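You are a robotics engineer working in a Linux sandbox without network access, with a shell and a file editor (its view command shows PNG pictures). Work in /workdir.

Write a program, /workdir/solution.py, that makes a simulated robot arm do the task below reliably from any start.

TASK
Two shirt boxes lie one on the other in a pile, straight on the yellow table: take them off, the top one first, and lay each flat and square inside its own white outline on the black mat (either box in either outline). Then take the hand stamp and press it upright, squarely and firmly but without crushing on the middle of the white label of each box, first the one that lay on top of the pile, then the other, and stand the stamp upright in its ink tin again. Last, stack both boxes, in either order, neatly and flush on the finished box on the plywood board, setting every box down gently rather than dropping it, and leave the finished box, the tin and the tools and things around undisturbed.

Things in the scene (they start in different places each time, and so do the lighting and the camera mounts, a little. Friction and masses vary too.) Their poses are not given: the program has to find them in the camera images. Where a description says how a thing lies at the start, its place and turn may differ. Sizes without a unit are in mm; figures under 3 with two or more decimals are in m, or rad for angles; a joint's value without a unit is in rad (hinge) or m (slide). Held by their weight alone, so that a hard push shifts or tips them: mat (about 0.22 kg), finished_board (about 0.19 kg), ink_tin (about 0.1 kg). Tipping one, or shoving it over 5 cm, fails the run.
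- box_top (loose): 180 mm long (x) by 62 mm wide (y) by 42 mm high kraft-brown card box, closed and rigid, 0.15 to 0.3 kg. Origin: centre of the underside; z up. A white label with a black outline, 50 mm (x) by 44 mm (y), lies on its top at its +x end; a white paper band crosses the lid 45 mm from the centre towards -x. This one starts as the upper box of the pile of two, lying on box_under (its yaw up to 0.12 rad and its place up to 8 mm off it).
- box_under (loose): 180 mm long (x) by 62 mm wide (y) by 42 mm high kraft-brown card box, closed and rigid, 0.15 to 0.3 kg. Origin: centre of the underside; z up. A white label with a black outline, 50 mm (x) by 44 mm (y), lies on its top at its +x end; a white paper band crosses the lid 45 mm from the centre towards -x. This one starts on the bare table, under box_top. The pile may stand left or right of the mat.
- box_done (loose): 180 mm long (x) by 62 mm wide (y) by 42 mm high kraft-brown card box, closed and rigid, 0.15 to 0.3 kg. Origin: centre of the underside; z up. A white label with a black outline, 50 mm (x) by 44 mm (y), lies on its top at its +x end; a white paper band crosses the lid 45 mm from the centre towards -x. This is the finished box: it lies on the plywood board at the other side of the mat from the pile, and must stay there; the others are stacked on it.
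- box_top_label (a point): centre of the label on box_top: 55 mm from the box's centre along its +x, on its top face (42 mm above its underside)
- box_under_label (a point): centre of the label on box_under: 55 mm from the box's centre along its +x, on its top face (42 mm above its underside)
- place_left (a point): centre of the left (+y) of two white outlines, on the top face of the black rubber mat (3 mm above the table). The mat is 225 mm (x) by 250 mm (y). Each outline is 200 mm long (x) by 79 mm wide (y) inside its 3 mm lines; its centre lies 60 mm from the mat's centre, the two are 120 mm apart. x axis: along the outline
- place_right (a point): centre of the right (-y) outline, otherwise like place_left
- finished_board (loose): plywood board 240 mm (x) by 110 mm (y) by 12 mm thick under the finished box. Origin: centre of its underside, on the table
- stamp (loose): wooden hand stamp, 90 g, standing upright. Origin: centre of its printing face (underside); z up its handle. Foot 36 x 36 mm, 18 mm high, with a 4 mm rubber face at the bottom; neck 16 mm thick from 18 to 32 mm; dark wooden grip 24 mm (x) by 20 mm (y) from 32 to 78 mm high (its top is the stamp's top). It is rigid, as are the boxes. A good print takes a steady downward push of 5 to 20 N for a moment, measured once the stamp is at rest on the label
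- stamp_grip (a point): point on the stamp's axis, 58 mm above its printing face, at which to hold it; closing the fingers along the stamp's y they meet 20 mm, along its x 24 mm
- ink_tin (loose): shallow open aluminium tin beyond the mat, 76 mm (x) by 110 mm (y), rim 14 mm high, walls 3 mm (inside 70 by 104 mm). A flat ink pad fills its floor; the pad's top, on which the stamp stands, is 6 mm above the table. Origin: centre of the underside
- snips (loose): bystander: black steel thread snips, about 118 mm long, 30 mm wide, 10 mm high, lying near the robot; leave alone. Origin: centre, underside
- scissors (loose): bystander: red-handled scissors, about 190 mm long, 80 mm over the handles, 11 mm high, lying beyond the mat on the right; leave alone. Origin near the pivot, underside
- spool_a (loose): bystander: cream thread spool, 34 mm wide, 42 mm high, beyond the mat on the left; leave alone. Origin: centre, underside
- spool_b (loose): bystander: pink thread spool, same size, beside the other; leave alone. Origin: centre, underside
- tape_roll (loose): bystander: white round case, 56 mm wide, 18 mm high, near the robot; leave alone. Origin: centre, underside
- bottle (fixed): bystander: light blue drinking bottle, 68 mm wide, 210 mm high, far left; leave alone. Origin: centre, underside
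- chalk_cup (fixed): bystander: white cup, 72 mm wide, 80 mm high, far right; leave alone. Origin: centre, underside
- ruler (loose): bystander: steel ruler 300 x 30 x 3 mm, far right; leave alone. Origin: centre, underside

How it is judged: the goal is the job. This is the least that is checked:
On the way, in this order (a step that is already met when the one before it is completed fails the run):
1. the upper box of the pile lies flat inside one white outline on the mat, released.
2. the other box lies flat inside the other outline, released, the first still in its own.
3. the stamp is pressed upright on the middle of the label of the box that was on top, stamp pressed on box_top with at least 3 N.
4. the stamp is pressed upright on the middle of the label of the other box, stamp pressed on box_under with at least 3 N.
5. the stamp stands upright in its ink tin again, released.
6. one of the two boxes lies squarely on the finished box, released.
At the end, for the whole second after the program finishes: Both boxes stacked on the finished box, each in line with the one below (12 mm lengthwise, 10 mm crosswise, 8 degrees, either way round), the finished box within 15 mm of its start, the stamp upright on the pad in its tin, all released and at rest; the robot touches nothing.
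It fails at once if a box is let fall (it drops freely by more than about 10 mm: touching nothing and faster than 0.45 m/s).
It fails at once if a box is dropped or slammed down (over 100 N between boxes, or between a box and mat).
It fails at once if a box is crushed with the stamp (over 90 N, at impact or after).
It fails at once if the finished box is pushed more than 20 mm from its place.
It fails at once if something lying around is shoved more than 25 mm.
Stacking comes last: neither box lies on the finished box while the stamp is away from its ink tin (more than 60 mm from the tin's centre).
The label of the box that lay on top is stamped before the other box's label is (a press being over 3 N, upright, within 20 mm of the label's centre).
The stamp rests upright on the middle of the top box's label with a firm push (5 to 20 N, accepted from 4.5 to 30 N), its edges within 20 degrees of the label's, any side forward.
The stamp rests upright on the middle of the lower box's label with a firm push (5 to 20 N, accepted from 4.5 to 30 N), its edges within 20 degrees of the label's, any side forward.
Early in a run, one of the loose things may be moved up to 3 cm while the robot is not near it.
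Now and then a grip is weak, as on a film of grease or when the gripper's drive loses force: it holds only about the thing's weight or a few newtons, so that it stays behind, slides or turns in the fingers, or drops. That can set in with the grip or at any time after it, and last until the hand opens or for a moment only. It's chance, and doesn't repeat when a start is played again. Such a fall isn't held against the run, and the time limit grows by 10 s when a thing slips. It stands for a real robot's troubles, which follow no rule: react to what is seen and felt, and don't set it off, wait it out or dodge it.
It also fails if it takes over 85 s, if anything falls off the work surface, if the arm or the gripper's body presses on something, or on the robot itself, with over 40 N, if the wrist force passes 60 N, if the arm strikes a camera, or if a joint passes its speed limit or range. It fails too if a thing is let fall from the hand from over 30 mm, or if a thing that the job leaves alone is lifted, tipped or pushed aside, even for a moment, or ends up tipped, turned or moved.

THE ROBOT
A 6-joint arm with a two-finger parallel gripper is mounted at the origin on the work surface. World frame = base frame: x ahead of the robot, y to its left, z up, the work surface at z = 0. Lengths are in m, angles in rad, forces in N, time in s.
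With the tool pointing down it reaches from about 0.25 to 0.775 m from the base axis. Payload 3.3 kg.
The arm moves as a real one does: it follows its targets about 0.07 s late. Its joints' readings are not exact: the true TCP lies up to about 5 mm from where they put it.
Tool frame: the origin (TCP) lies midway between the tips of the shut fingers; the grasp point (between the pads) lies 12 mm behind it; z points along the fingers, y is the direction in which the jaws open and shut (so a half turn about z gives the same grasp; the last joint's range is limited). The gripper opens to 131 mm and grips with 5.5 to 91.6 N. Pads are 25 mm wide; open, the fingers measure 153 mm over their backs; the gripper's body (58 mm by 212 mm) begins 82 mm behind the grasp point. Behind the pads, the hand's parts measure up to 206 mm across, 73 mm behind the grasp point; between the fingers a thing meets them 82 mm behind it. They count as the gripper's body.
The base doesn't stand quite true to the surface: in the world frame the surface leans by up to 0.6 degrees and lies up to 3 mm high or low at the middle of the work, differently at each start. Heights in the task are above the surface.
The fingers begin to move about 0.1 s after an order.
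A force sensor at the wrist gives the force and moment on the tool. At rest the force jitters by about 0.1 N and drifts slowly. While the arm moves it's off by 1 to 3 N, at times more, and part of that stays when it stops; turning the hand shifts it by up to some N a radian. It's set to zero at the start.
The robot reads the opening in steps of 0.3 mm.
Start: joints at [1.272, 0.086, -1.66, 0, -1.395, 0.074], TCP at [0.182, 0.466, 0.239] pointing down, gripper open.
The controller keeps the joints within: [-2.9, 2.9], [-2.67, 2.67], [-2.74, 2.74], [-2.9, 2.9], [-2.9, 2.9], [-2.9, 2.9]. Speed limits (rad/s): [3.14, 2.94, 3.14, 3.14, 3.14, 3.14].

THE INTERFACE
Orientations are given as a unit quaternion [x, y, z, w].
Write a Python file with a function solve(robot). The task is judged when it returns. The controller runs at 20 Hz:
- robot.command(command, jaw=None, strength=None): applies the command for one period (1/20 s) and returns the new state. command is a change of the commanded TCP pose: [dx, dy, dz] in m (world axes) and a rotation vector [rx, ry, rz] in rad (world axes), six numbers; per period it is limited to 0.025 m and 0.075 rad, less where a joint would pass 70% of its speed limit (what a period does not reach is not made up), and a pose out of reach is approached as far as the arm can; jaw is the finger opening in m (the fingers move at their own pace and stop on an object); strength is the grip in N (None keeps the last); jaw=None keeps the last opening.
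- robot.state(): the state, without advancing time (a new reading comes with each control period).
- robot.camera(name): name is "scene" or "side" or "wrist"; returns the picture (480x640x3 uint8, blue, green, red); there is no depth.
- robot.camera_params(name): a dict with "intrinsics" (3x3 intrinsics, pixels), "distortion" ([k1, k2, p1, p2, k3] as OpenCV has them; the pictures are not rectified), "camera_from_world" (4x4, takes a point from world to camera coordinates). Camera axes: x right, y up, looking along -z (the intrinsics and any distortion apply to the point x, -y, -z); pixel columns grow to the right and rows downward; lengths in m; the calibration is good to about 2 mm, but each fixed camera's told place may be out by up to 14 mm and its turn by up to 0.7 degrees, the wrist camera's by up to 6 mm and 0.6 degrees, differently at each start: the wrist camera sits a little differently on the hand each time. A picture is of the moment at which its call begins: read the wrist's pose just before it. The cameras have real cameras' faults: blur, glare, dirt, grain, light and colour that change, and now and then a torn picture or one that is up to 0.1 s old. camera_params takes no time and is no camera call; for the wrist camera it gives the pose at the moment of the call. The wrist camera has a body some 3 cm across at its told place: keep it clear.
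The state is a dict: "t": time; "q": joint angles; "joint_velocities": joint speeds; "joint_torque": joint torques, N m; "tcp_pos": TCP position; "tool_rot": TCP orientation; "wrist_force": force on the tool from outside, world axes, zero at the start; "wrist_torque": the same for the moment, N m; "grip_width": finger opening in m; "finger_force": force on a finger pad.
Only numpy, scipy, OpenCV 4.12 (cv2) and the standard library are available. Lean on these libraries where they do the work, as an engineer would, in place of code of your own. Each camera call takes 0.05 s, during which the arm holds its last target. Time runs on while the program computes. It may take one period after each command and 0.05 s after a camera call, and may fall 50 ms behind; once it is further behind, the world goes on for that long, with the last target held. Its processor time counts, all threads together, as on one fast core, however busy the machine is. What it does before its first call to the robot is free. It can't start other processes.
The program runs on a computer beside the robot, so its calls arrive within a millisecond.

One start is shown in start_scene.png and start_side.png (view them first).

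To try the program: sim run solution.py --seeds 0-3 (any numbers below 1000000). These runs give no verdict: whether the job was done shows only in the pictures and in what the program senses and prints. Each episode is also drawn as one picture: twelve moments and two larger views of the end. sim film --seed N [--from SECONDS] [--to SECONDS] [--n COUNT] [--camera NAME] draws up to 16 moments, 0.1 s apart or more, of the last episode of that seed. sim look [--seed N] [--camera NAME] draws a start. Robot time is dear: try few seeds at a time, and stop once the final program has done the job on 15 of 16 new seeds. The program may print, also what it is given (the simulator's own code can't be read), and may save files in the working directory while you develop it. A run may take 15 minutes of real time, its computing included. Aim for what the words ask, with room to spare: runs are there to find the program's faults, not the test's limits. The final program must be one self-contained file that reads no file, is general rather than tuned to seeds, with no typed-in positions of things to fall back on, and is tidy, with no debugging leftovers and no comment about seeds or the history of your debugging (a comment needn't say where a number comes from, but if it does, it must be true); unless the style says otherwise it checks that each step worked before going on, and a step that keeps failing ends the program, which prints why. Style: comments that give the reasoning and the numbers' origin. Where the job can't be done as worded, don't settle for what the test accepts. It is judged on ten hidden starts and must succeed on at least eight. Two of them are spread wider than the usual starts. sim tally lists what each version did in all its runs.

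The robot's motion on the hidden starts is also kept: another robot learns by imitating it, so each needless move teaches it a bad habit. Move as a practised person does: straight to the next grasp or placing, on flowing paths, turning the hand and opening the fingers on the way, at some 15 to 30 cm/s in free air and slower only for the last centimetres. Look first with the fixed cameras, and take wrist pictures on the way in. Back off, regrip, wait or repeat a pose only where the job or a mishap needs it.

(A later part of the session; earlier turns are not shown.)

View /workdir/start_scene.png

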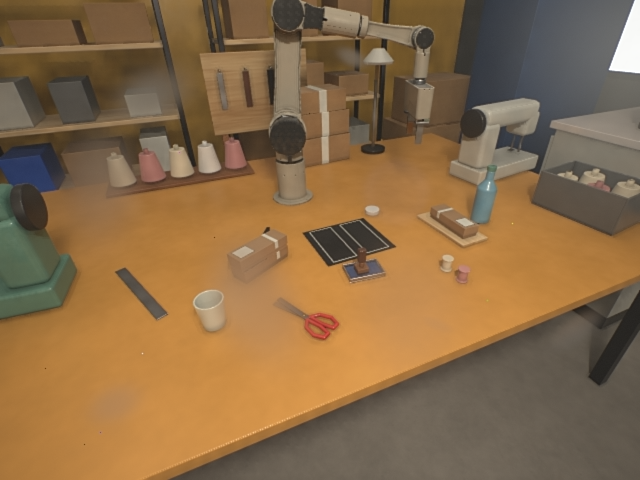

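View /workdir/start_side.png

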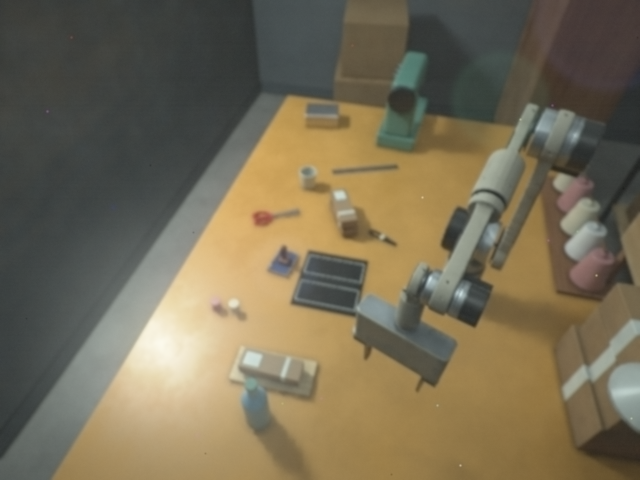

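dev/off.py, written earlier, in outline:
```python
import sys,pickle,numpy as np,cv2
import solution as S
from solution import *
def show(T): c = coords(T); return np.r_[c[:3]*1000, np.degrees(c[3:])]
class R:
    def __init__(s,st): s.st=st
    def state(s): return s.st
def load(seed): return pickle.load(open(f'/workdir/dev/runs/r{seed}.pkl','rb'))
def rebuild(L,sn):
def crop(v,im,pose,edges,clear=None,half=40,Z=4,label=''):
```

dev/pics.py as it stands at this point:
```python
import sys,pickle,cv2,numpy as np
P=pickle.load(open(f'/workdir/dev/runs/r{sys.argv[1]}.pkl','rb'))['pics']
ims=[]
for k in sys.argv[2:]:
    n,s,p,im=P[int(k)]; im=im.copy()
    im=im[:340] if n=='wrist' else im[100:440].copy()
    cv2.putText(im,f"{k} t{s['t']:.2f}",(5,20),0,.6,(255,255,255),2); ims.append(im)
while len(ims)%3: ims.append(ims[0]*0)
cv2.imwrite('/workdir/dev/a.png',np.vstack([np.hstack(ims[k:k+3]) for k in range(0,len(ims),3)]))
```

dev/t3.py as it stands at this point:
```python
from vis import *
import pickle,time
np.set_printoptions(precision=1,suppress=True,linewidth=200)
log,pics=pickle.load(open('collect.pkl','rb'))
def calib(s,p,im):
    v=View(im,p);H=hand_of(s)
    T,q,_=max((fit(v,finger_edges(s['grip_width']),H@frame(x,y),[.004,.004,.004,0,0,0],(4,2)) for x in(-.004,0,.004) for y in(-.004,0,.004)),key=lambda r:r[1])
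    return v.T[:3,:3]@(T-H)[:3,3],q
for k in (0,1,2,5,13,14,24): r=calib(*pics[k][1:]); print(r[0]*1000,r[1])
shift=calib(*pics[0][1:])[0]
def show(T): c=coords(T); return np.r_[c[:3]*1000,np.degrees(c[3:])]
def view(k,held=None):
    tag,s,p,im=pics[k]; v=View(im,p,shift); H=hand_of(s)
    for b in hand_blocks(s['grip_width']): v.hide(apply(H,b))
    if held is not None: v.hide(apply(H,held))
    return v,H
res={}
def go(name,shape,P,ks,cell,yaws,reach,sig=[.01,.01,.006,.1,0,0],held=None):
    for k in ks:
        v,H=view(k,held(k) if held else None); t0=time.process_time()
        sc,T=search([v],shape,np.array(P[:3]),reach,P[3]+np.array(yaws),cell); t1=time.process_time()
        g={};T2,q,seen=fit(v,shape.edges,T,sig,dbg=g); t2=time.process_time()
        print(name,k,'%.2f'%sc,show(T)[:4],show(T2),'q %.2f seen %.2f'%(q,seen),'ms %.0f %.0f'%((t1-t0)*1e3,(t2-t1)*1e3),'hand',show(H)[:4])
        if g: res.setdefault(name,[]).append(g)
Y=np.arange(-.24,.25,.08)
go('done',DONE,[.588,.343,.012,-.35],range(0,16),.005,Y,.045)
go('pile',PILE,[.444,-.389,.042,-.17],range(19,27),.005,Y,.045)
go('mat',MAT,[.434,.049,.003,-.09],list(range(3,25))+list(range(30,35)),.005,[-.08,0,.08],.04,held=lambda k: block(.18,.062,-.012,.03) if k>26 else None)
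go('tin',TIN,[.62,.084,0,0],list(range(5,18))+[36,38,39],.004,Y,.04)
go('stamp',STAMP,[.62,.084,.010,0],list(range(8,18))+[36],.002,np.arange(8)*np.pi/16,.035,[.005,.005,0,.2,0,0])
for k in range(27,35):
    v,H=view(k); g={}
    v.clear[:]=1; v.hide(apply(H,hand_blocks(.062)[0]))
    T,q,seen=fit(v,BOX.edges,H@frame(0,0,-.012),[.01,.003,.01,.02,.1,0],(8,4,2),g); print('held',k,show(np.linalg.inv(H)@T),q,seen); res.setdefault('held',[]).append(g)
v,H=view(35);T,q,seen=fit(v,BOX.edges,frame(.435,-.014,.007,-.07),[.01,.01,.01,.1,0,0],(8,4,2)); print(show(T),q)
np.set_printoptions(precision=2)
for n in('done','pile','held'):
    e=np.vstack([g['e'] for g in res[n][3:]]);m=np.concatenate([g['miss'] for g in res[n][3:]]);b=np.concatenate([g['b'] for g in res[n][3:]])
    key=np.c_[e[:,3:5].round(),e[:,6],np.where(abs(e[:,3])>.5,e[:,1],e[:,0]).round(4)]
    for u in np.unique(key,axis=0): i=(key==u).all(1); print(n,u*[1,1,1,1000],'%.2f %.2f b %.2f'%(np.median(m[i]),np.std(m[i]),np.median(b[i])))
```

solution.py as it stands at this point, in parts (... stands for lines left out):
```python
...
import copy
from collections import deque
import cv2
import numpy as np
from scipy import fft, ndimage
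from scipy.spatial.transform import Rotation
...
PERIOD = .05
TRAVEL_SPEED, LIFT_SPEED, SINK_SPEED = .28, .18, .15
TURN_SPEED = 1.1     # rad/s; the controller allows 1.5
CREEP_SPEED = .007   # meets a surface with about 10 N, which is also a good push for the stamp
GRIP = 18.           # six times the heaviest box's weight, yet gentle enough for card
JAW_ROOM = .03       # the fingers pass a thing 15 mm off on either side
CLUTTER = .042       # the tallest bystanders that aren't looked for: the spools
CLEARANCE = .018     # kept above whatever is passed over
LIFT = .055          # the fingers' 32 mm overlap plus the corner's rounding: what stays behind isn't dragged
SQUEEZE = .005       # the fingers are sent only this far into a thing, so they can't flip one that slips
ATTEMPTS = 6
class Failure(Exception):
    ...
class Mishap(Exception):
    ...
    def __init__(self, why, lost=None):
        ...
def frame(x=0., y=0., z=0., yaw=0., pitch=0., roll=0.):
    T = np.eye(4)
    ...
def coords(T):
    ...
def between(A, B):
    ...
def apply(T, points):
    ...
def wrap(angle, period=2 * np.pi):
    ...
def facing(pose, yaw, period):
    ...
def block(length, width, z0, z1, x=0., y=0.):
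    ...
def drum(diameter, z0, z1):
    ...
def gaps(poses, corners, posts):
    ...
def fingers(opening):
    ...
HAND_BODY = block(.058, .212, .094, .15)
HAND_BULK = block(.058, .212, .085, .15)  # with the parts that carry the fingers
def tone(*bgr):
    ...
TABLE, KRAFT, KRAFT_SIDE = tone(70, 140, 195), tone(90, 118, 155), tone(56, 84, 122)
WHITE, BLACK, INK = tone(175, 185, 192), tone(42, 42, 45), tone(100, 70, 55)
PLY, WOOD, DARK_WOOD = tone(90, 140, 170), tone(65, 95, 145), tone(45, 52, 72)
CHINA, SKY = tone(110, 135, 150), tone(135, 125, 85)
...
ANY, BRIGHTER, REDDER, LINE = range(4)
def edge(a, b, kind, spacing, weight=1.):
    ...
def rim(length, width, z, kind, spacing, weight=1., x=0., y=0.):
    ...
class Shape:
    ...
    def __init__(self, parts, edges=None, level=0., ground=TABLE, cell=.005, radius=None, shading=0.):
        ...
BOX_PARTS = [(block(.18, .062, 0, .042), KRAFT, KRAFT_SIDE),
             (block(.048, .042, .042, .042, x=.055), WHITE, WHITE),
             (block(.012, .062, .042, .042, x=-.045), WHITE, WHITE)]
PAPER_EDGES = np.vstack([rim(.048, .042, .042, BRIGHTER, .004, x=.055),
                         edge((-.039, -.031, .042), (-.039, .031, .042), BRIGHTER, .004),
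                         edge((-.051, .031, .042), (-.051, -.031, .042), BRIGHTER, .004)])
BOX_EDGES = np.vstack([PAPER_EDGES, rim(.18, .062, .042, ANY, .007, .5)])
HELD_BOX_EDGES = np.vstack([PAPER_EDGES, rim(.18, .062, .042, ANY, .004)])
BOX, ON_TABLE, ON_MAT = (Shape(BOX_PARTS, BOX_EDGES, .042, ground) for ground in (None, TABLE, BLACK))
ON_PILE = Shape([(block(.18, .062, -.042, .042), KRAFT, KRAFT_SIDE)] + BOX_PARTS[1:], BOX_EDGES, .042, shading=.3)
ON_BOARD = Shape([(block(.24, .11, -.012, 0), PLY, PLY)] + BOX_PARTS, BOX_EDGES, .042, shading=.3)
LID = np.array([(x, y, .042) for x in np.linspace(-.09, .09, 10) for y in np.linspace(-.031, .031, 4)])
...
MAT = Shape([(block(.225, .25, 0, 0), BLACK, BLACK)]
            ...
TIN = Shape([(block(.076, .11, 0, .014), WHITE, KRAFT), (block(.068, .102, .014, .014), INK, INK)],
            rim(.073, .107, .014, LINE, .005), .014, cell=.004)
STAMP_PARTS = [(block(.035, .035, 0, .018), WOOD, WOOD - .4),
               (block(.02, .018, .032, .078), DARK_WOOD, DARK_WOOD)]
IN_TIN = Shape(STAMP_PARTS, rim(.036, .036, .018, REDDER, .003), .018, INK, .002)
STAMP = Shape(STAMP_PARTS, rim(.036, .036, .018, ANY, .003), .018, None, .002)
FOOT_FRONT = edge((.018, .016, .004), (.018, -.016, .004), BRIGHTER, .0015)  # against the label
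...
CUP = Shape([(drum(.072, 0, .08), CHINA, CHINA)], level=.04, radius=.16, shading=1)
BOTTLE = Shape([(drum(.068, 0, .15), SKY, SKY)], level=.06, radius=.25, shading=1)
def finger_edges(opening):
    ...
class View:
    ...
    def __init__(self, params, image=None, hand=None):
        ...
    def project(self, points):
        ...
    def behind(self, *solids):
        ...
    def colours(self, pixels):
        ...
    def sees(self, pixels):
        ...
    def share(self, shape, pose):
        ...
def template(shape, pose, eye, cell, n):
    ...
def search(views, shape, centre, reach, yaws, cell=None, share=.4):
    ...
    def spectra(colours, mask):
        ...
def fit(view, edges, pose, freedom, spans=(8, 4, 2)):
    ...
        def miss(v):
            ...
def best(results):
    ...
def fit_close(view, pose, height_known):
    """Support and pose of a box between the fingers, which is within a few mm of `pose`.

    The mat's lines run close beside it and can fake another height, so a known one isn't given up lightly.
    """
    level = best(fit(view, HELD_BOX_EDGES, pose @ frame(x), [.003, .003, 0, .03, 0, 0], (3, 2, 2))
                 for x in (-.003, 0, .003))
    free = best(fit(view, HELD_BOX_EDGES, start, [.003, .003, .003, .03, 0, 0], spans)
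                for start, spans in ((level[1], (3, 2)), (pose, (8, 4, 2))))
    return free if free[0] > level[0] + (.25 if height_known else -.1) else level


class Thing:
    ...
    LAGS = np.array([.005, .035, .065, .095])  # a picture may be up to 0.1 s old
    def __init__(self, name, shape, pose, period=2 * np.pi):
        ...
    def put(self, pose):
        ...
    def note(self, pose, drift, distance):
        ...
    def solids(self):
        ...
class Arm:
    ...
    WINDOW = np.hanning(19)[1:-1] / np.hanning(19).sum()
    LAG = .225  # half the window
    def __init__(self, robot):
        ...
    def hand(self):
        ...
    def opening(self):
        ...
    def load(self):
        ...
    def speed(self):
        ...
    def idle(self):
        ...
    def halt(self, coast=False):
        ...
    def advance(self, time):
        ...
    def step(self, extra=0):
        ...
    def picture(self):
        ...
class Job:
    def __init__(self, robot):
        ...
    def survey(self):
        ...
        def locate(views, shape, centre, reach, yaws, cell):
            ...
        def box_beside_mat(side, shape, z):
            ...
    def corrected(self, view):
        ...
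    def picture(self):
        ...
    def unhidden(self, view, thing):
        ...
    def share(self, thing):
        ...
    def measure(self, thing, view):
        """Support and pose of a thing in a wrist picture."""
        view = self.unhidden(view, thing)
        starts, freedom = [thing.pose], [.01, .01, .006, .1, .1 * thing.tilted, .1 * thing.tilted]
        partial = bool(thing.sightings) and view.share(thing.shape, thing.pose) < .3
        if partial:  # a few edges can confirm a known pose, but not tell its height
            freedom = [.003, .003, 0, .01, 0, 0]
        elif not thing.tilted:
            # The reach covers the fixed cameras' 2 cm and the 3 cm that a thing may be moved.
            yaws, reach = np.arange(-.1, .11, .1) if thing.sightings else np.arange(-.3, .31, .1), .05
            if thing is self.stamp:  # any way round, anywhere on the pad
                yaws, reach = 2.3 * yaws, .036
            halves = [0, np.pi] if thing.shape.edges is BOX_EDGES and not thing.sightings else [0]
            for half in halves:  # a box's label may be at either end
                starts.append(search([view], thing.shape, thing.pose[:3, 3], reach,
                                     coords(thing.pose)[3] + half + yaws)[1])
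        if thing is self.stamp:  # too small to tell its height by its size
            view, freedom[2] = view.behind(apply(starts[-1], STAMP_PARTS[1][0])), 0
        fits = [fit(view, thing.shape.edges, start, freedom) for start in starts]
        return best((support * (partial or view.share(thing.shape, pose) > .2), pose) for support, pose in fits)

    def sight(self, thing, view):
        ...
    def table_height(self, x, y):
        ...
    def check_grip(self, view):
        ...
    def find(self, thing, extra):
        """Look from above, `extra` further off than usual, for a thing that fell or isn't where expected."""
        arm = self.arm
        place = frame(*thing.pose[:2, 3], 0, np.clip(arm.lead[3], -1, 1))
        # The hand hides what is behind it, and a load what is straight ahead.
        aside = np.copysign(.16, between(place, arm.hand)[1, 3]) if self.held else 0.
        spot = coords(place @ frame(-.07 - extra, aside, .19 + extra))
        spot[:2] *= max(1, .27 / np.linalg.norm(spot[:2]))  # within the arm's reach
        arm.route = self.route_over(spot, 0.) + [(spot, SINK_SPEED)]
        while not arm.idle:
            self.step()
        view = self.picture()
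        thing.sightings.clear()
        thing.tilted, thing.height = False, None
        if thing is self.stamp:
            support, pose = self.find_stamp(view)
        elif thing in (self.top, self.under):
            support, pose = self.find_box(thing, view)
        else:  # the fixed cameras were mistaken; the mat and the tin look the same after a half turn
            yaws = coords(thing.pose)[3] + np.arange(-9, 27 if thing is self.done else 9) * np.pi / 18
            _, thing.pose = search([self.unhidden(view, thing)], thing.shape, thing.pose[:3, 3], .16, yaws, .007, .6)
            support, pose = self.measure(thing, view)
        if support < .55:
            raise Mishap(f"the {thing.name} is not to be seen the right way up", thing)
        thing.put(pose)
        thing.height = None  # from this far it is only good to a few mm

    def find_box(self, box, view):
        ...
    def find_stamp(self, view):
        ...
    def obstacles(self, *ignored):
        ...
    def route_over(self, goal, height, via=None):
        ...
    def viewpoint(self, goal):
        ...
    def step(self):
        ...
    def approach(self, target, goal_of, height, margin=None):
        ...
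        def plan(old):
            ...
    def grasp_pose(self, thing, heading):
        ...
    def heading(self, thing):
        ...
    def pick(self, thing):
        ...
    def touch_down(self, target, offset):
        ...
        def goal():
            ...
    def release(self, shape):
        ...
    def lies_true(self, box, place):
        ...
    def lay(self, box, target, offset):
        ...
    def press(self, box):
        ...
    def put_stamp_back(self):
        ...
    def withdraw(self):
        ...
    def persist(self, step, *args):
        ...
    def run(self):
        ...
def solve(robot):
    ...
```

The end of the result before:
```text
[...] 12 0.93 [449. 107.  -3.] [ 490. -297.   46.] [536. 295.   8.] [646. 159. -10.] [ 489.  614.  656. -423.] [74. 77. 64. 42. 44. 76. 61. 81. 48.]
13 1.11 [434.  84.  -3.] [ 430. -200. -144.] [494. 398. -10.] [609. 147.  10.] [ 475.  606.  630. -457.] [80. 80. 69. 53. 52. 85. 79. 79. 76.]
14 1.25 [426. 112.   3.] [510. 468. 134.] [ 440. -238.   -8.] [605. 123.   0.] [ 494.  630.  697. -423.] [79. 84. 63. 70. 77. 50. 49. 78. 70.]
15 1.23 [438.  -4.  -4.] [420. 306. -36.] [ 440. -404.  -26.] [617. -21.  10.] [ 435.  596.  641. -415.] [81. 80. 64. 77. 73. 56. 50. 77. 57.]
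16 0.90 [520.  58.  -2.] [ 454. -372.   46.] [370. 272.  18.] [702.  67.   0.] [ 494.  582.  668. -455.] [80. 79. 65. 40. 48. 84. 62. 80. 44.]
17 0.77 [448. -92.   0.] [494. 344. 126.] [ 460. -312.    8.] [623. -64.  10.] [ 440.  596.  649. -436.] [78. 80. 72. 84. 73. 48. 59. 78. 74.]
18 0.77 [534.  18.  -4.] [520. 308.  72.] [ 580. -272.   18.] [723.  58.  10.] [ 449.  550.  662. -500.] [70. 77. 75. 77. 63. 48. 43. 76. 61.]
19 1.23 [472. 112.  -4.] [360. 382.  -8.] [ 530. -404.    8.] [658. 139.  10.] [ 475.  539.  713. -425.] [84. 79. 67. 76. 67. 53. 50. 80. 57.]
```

```bash
cd /workdir && python3 - <<'E'
s=open('solution.py').read()
a='''        thing.put(pose)
        thing.height = None  # from this far it is only good to a few mm
'''
assert a in s
s=s.replace(a,"        thing.note(pose, np.zeros(6), .15)\n")
open('solution.py','w').write(s)
E
cat > dev/plot.py <<'E'
from off import *
rows=[]
for seed in sys.argv[1:]:
    L=load(seed); St=[s for _,_,s in L['states']]
    t=np.array([s['t'] for s in St]); p=np.array([s['tcp_pos'] for s in St]); w=np.array([s['grip_width'] for s in St])
    yaw=np.array([coords(Job(R(s)).arm.hand)[3] for s in St])
    v=np.linalg.norm(np.diff(p,axis=0),axis=1)/np.diff(t)
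    im=np.full((330,1900,3),255,np.uint8); X=lambda t:(t*1900/42)
    for k in range(43): cv2.line(im,(int(X(k)),0),(int(X(k)),330),(230,230,230)); cv2.putText(im,str(k),(int(X(k)),325),0,.35,(0,0,0))
    for y in (0,.1,.2,.3): cv2.line(im,(0,int(310-y*800)),(1900,int(310-y*800)),(200,200,200))
    def pl(t,y,c): cv2.polylines(im,[np.c_[X(t),310-y*800].astype(np.int32)],False,c,1,cv2.LINE_AA)
    pl(t[1:],v,(0,0,255)); pl(t,p[:,2],(255,0,0)); pl(t,w,(0,150,0)); pl(t,.25+yaw/12,(150,0,150))
    for n,s,_,_ in L['pics']: cv2.circle(im,(int(X(s['t'])),8),2,(0,0,0),-1)
    cv2.putText(im,str(seed),(5,30),0,.7,(0,0,0)); rows.append(im)
cv2.imwrite('/workdir/dev/a.png',np.vstack(rows))
E
cd dev; python3 plot.py 14 15 17 18
```

View /workdir/dev/a.png

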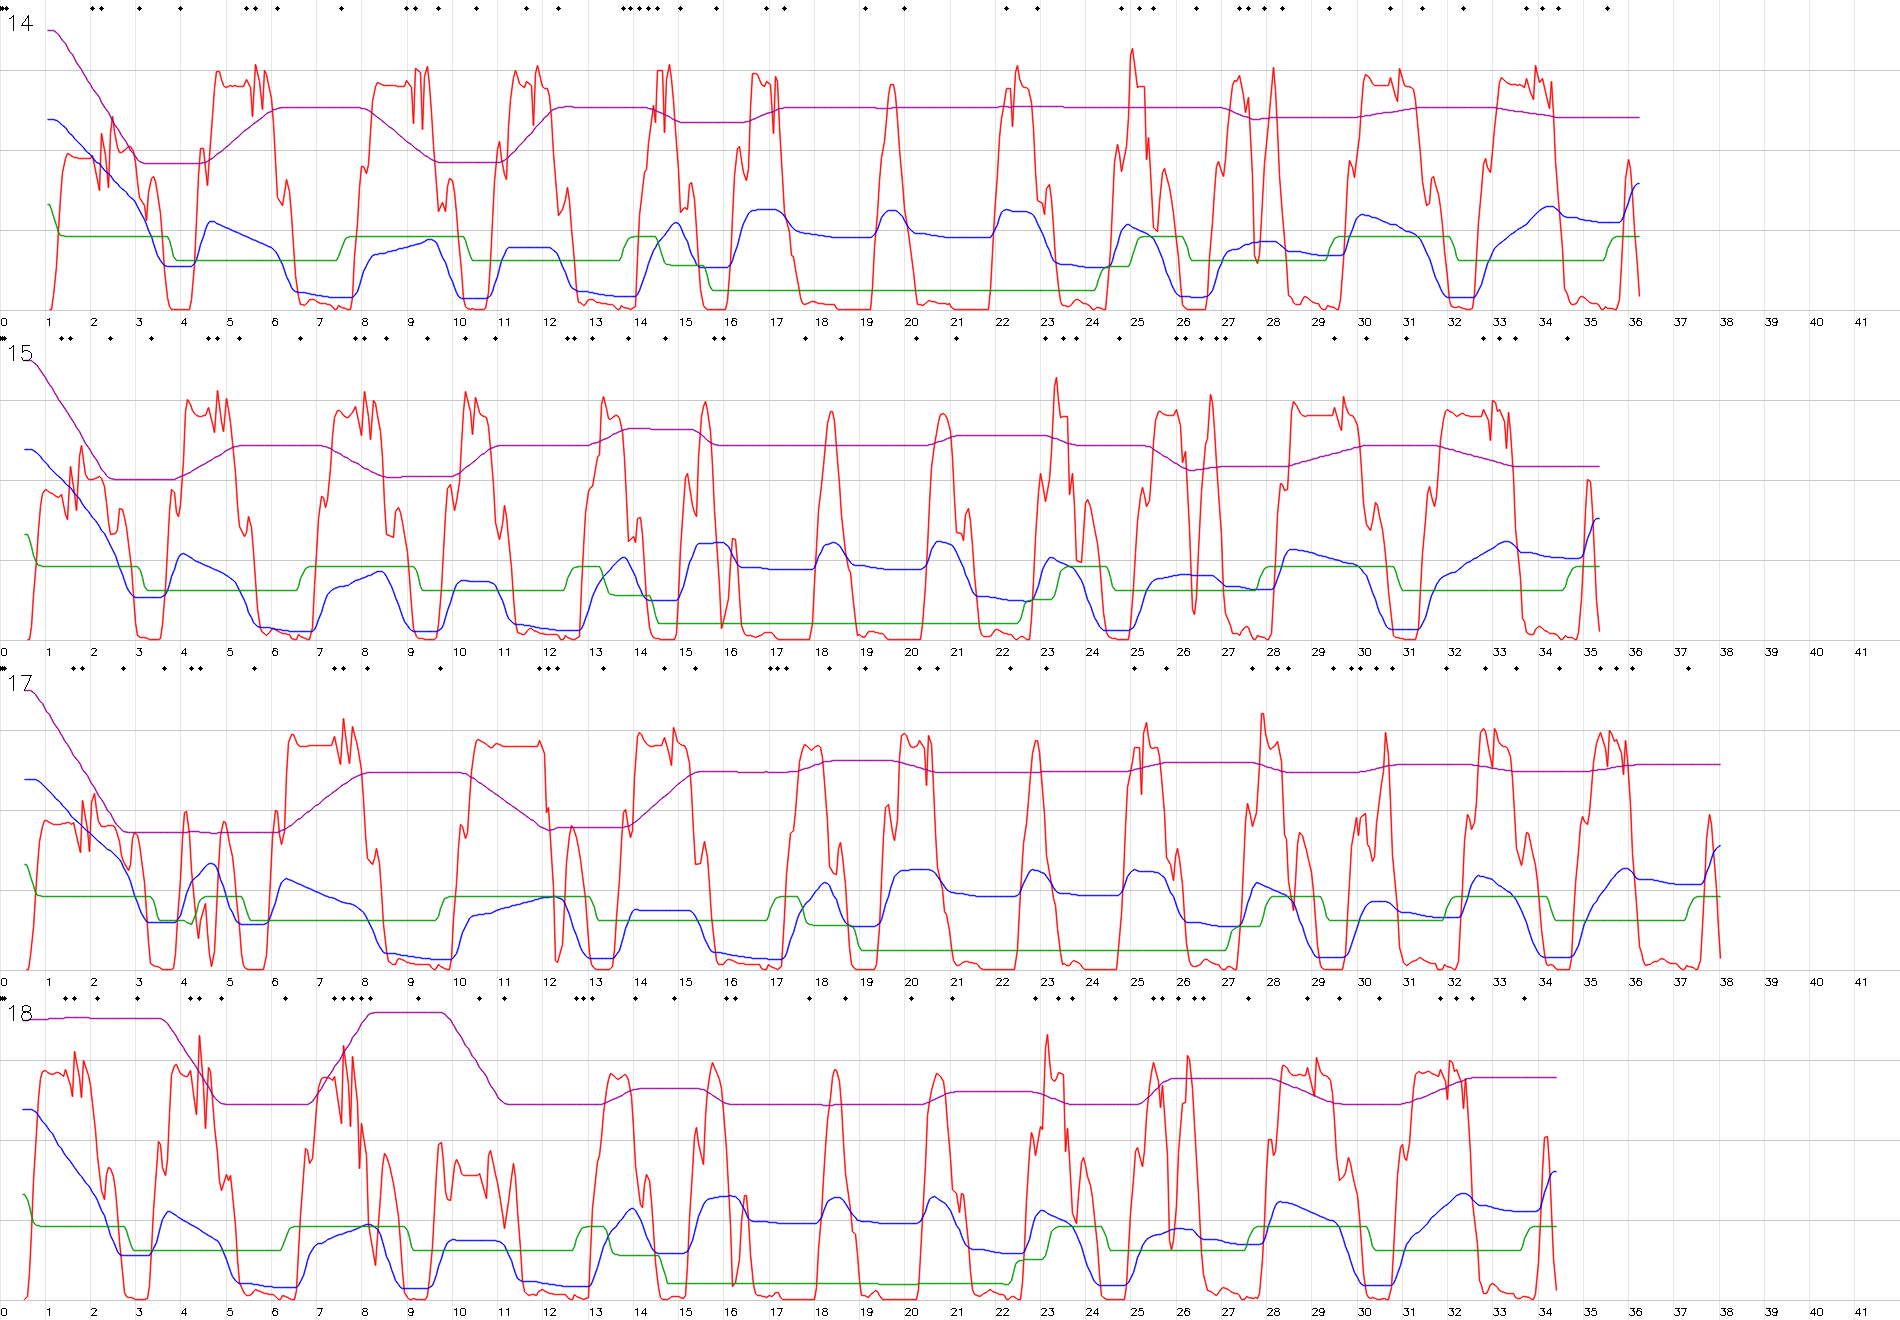

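```bash
cd /workdir; awk '$1>11 && $1<13' dev/runs/r17.txt | cut -c1-200; awk '$1>7 && $1<8.5' dev/runs/r18.txt | cut -c1-200; grep -h "sight" dev/runs/r1[2-9].txt | awk '{k=$3" "$4; for(i=3;i<8;i++) if($i=="True"||$i=="False"||$i=="None"){r=$i; if(i==4)k=$3}; c[k" "r]++} END{for(x in c)print x,c[x]}' | sort; grep -H "sight.*None" dev/runs/r1[3-9].txt | cut -c10-210
```

```text
11.98 PIC 14 wrist
11.98   sight lower box False score 0.52 sup 0.75 [494.5 344.    5.4 130.8  -0.    0.1] -> [494.2 342.6   5.3 131. ] hand [490.6 285.9  89.1 -48.2] v [ 30.5 284.2  16.3]
12.18 PIC 15 wrist
12.18   sight lower box True score 0.53 sup 0.67 [494.4 344.5   4.3 130.9  -0.    0.1] -> [494.3 343.2   4.6 131. ] hand [495.7 332.6  91.2 -51.8] v [ 17.7 202.1  10.6]
12.38 PIC 16 wrist
12.38   sight lower box True score 0.45 sup 0.78 [494.3 344.2   3.6 130.8   0.    0. ] -> [494.3 344.    4.1 130.9] hand [496.  343.   91.  -49.8] v [-5.7 -3.9 -5.7]
7.45 PIC 11 wrist
7.45   sight lower box None score 0.52 sup 0.39 [516.  288.9   8.9  75.9   0.    0. ] -> [513.8 292.4   4.   70.4] hand [518.8 112.3  79.8  28.9] v [ -4.9 277.8  23.5]
7.65 PIC 12 wrist
7.65   sight lower box False score 0.58 sup 0.57 [515.4 290.2   7.6  76.    0.    0. ] -> [516.3 288.6   7.5  75.7] hand [517.2 162.7  83.3  40.9] v [-14.5 316.7  23.5]
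7.85 PIC 13 wrist
7.85   sight lower box None score 0.61 sup 0.42 [516.1 290.2   7.   76.4   0.    0. ] -> [516.3 288.6   7.5  75.7] hand [516.2 215.4  87.3  53.3] v [-16.8 302.7  24.7]
8.05 PIC 14 wrist
8.05   sight lower box True score 0.58 sup 0.72 [515.1 289.9   6.3  75.6   0.    0. ] -> [515.6 288.8   6.5  75.4] hand [516.2 259.   91.7  65.8] v [ -9.4 218.1  29.3]
8.25 PIC 15 wrist
8.25   sight lower box True score 0.58 sup 0.91 [515.2 295.2   0.7  77.9  -0.    0. ] -> [515.5 288.1   3.6  75.4] hand [517.9 285.5  94.9  74.5] v [ 0.8 79.1 -1.6]
finished box False 7
finished box None 13
finished box True 14
ink tin False 8
ink tin True 43
lower box False 8
lower box None 2
lower box True 46
mat False 8
mat None 2
mat True 32
stamp False 8
stamp None 3
stamp True 24
top box False 10
top box None 8
top box True 59
r13.txt:14.42   sight stamp None score 0.36 sup 0.40 [622.8 125.    6.7  18.1  -0.   -0. ] -> [621.9 122.7   6.7  17.1] hand [506.7  61.7  90.4  -0.7] v [218.2 186.6  67. ]
r13.txt:38.22   sight top box None score 0.58 sup 0.40 [500.7 409.8  54.1 167.6   0.    0. ] -> [499.2 399.5  56.2 167.7] hand [486.8 320.5 127.1 -10.7] v [ 50.  280.   36.8]
r14.txt:14.19   sight stamp None score 0.60 sup 0.43 [607.1 100.2   6.6 -13.1  -0.    0. ] -> [607.7 101.4   6.6  -9.3] hand [439.5 159.1  24.6   2.4] v [-44.3 -20.9 107.1]
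r14.txt:14.39   sight stamp None score 0.36 sup 0.33 [608.5 100.    6.7 -12.8  -0.    0. ] -> [607.7 101.4   6.7  -9.3] hand [450.2 157.1  58.7   1.7] v [104.1 -37.  177.1]
r15.txt:26.95   sight finished box None score 0.80 sup 0.00 [ 434.2 -417.6    6.9  -23.1    0.     0. ] -> [ 434.2 -417.6    6.9  -23.1] hand [ 434.2 -403.6   77.3  -23.3] v [ -12.9 -216.9  -35.8]
r16.txt:4.05   sight top box None score 0.43 sup 0.14 [ 413.9 -394.6   44.8   48.6    0.     0. ] -> [ 439.2 -368.2   43.    49.7] hand [ 437.7 -363.   121.3   49.7] v [   9.2 -120.9 -105. ]
r16.txt:5.60   sight top box None score 0.56 sup 0.33 [ 425.7 -380.5   43.3 -131.     0.     0. ] -> [ 438.9 -368.    43.    49.7] hand [ 443.1 -358.9  109.5   48.5] v [28.9 48.1 89.6]
r16.txt:5.80   sight top box None score 0.60 sup 0.33 [ 438.7 -365.7   45.9   49.7    0.     0.1] -> [ 438.9 -368.    43.    49.7] hand [ 439.7 -358.3  115.4   49.2] v [-19.5 -25.6  65.6]
r17.txt:35.43   sight top box None score 0.79 sup 0.38 [ 451.5 -307.2   56.  -175.3    0.     0. ] -> [ 452.7 -308.6   54.2 -175.2] hand [ 447.  -125.2   94.7    0.5] v [   8.  -284.9   84.6]
r18.txt:7.45   sight lower box None score 0.52 sup 0.39 [516.  288.9   8.9  75.9   0.    0. ] -> [513.8 292.4   4.   70.4] hand [518.8 112.3  79.8  28.9] v [ -4.9 277.8  23.5]
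r18.txt:7.85   sight lower box None score 0.61 sup 0.42 [516.1 290.2   7.   76.4   0.    0. ] -> [516.3 288.6   7.5  75.7] hand [516.2 215.4  87.3  53.3] v [-16.8 302.7  24.7]
r18.txt:26.45   sight finished box None score 0.61 sup 0.00 [ 570.9 -290.4   13.9   18.4   -0.     0. ] -> [ 570.9 -290.4   13.9   18.4] hand [ 568.1 -277.6   85.8   18.5] v [  67.6 -205.   -36.5]
r18.txt:31.90   sight top box None score 0.90 sup 0.43 [ 570.3 -293.3   55.8   18.5    0.     0. ] -> [ 571.2 -290.    58.    18.6] hand [ 553.  -112.4  112.7    9.1] v [  28.4 -282.7   49.6]
r19.txt:26.29   sight finished box None score 0.74 sup 0.00 [ 522.  -417.1   10.7    2.7   -0.    -0. ] -> [ 522.  -417.1   10.7    2.7] hand [ 522.7 -404.6   82.1    2.3] v [   9.9 -211.9  -40.4]
r19.txt:33.29   sight top box None score 0.88 sup 0.35 [ 520.8 -419.5   53.6    2.4    0.     0. ] -> [ 521.9 -416.7   54.2    2.4] hand [ 513.4 -243.5  116.5    0.8] v [  10.8 -286.2   29.7]
```

```bash
cd /workdir/dev; awk '$1>2.5 && $1<7.5' runs/r16.txt | cut -c1-200; python3 - <<'E'
from off import *
ims=[]
for seed,rng in ((16,range(3,12)),(18,range(11,16))):
  L=load(seed)
  for sn in L['snap']:
    if sn['pic'] in rng:
        j,t,v,im=rebuild(L,sn); sup,pose=j.measure(t,v)
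        ims.append(crop(v,im,pose@frame(z=.02),np.c_[t.shape.edges[:,:3]-[0,0,.02],t.shape.edges[:,3:]],j.unhidden(v,t),half=110,Z=2,label=f"{seed}/{sn['pic']} {sup:.2f}"))
sheet(ims,4)
E
```

View /workdir/dev/a.png

```text
3.45 PIC 3 wrist
3.45   sight top box False score 0.63 sup 0.73 [ 441.2 -371.4   42.3   50.8    0.     0. ] -> [ 440.9 -370.    42.4   50.9] hand [ 401.6 -217.   148.7   50.2] v [  88.2 -270.8  -33.4]
3.65 PIC 4 wrist
3.65   sight top box True score 0.71 sup 0.77 [ 438.5 -368.1   43.2   48.6    0.    -0. ] -> [ 439.2 -368.2   43.    49.7] hand [ 418.1 -268.7  142.1   49. ] v [  88.6 -292.   -27.7]
4.05 PIC 5 wrist
4.05   sight top box None score 0.43 sup 0.14 [ 413.9 -394.6   44.8   48.6    0.     0. ] -> [ 439.2 -368.2   43.    49.7] hand [ 437.7 -363.   121.3   49.7] v [   9.2 -120.9 -105. ]
4.95 PIC 6 wrist
4.95 CLOSED top box ff 17.92 61.98 sup 0.17 [ -0.1   0.  -10.9   0.    0.    0. ] expected [ -0.1  -0.4 -10.9  -0.    0.   -0.1]
5.45 MISHAP in touch_down the top box stayed behind
5.45 MISHAP in lay the top box stayed behind
5.60 PIC 7 wrist
5.60   sight top box None score 0.56 sup 0.33 [ 425.7 -380.5   43.3 -131.     0.     0. ] -> [ 438.9 -368.    43.    49.7] hand [ 443.1 -358.9  109.5   48.5] v [28.9 48.1 89.6]
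5.80 PIC 8 wrist
5.80   sight top box None score 0.60 sup 0.33 [ 438.7 -365.7   45.9   49.7    0.     0.1] -> [ 438.9 -368.    43.    49.7] hand [ 439.7 -358.3  115.4   49.2] v [-19.5 -25.6  65.6]
6.00 PIC 9 wrist
6.00   sight top box False score 0.57 sup 0.90 [ 431.5 -373.8   45.7   49.5    0.     0. ] -> [ 431.5 -373.8   45.5   49.5] hand [ 440.  -367.2  128.6   49.7] v [ -9.2 -19.8  34.2]
6.20 PIC 10 wrist
6.20   sight top box True score 0.70 sup 0.88 [ 431.6 -373.9   45.6   49.7   -0.    -0. ] -> [ 431.6 -373.8   45.5   49.6] hand [ 439.1 -368.6  129.8   49.8] v [ -8.3 -13.3   8.1]
7.40 PIC 11 wrist
7.40 CLOSED top box ff 18.00 61.98 sup 0.84 [ 0.6  0.6 -8.7 -0.2  0.1 -0. ] expected [  0.1  -0.6 -10.5   0.    0.1  -0.1]
```

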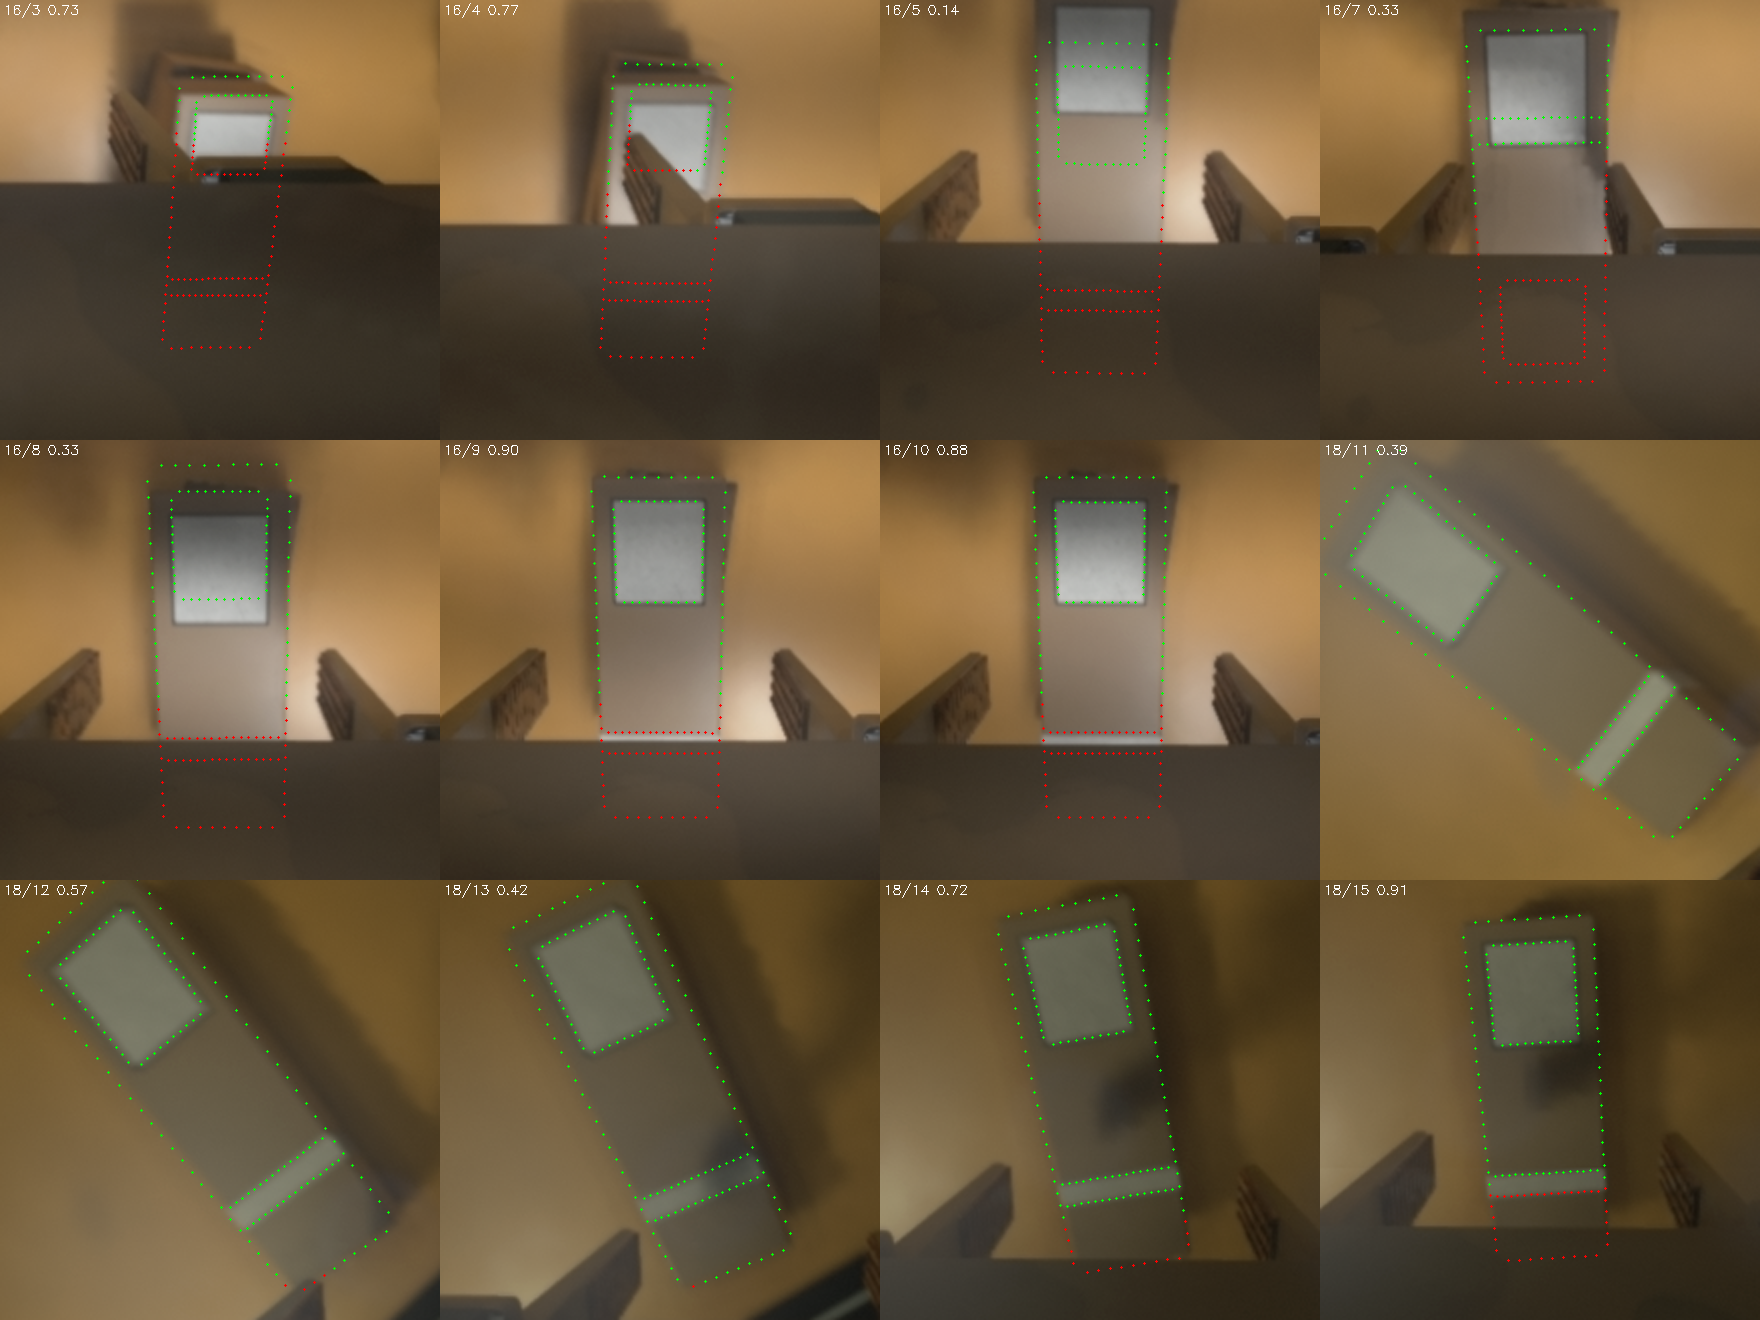

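```bash
cd /workdir && python3 - <<'E'
s=open('solution.py').read()
def rep(a,b,n=1):
    global s
    assert s.count(a)==n,(s.count(a),a)
    s=s.replace(a,b)
rep('''        fits = [fit(view, thing.shape.edges, start, freedom) for start in starts]
        return best((support * (partial or view.share(thing.shape, pose) > .2), pose) for support, pose in fits)
''','''
        def fitted(start):
            support, pose = fit(view, thing.shape.edges, start, freedom)
            return support * (partial or view.share(thing.shape, pose) > .2), pose

        support, pose = best(map(fitted, starts))
        if support < .85 and thing.shape.edges is BOX_EDGES:
            # The label ends 11 mm short of the lid, and the band is 12 mm wide: a fit can be one edge out.
            start = pose if support > .45 else thing.pose
            return best([(support, pose)] + [fitted(start @ frame(x)) for x in (-.011, .011)])
        return support, pose
''')
rep('''    level = best(fit(view, HELD_BOX_EDGES, pose @ frame(x), [.003, .003, 0, .03, 0, 0], (3, 2, 2))
                 for x in (-.003, 0, .003))
''','''    level = 0., pose
    for shifts, spans in (((-.003, 0, .003), (3, 2, 2)), ((-.016, -.008, .008, .016), (8, 4, 2))):
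        if level[0] < .5:
            level = best([level] + [fit(view, HELD_BOX_EDGES, pose @ frame(x), [.003, .003, 0, .03, 0, 0], spans)
                                    for x in shifts])
''')
rep("which is within a few mm of `pose`","which is within 2 cm of `pose`")
open('solution.py','w').write(s)
E
cd dev; cat > t14.py <<'E'
from off import *
import time
from multiprocessing import Pool
def one(a):
    seed,k=a
    for sh in (BOX,ON_TABLE,ON_MAT,ON_PILE,ON_BOARD): sh.shading=k
    L=load(seed); out=[]; f=S.search; got=[]
    def g(*a,**kw): r=f(*a,**kw); got.append(r); return r
    S.search=g
    for sn in L['snap']:
        if sn['who'] not in('top','under','done') or (seed==12 and sn['who']=='done'): continue
        j,t,v,im=rebuild(L,sn); got.clear(); t0=time.process_time(); sup,pose=j.measure(t,v); dt=time.process_time()-t0
        e=min([np.linalg.norm((p-pose)[:2,3]) for _,p in got],default=np.nan)
        out.append((seed,sn['pic'],sup,sn['result'][0],e*1000,dt,np.linalg.norm((pose-sn['result'][1])[:2,3])*1000,*(between(t.pose,pose)[:2,3]*1000)))
    S.search=f
    return out
if __name__=='__main__':
  for k in (0,.3,.6):
    r=np.array(sum(Pool(4).map(one,[(s,k) for s in (2,4,5,6,12,13,14,15,16,17,18,19)]),[]))
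    print(k,len(r),'sup<.45',(r[:,2]<.45).sum(),'was',(r[:,3]<.45).sum(),'mean sup %.3f'%r[:,2].mean(),'search>7mm',(r[:,4]>7).sum(),'ms %.0f %.0f'%(r[:,5].mean()*1000,r[:,5].max()*1000))
    if k==.3:
        np.set_printoptions(precision=2); print(r[(r[:,6]>3)&(r[:,2]>.45)])
E
python3 t14.py
```

```text
0 248 sup<.45 9 was 15 mean sup 0.786 search>7mm 78 ms 44 137
0.3 248 sup<.45 9 was 15 mean sup 0.786 search>7mm 68 ms 33 118
[[  6.    24.     0.78   0.76    nan   0.01  11.06 -12.19   0.2 ]
 [  6.    31.     0.47   0.42   4.14   0.07   7.24 -10.29   2.4 ]
 [ 12.     3.     0.64   0.12  27.52   0.06  29.62 -11.35   1.29]
 [ 12.     4.     0.84   0.57  22.57   0.06  11.45 -21.45   4.21]
 [ 12.    12.     0.85   0.6   33.88   0.08  12.37  -8.9    0.03]
 [ 12.    13.     0.81   0.64   8.01   0.05  11.06 -10.69  -0.01]
 [ 15.    22.     0.7    0.53    nan   0.01  14.59  12.37   0.25]
 [ 15.    35.     0.87   0.      nan   0.    14.56  14.56  -0.24]
 [ 16.     3.     1.     0.73  21.85   0.05  11.37 -19.98  10.98]
 [ 16.     4.     0.95   0.77  11.28   0.02  11.09 -11.09   3.68]
 [ 16.     5.     0.94   0.14  26.29   0.03  26.77  -9.71   1.63]
 [ 16.     7.     0.95   0.33  13.8    0.04   8.97  -9.14   1.99]
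 [ 16.     8.     0.94   0.33  27.86   0.05  10.87  -9.27   1.91]
 [ 16.    16.     0.89   0.62  14.47   0.05  10.95  -6.99   1.35]
 [ 16.    36.     0.69   0.72   5.76   0.06   3.   -13.24   7.47]]
0.6 248 sup<.45 10 was 15 mean sup 0.783 search>7mm 60 ms 37 142
```

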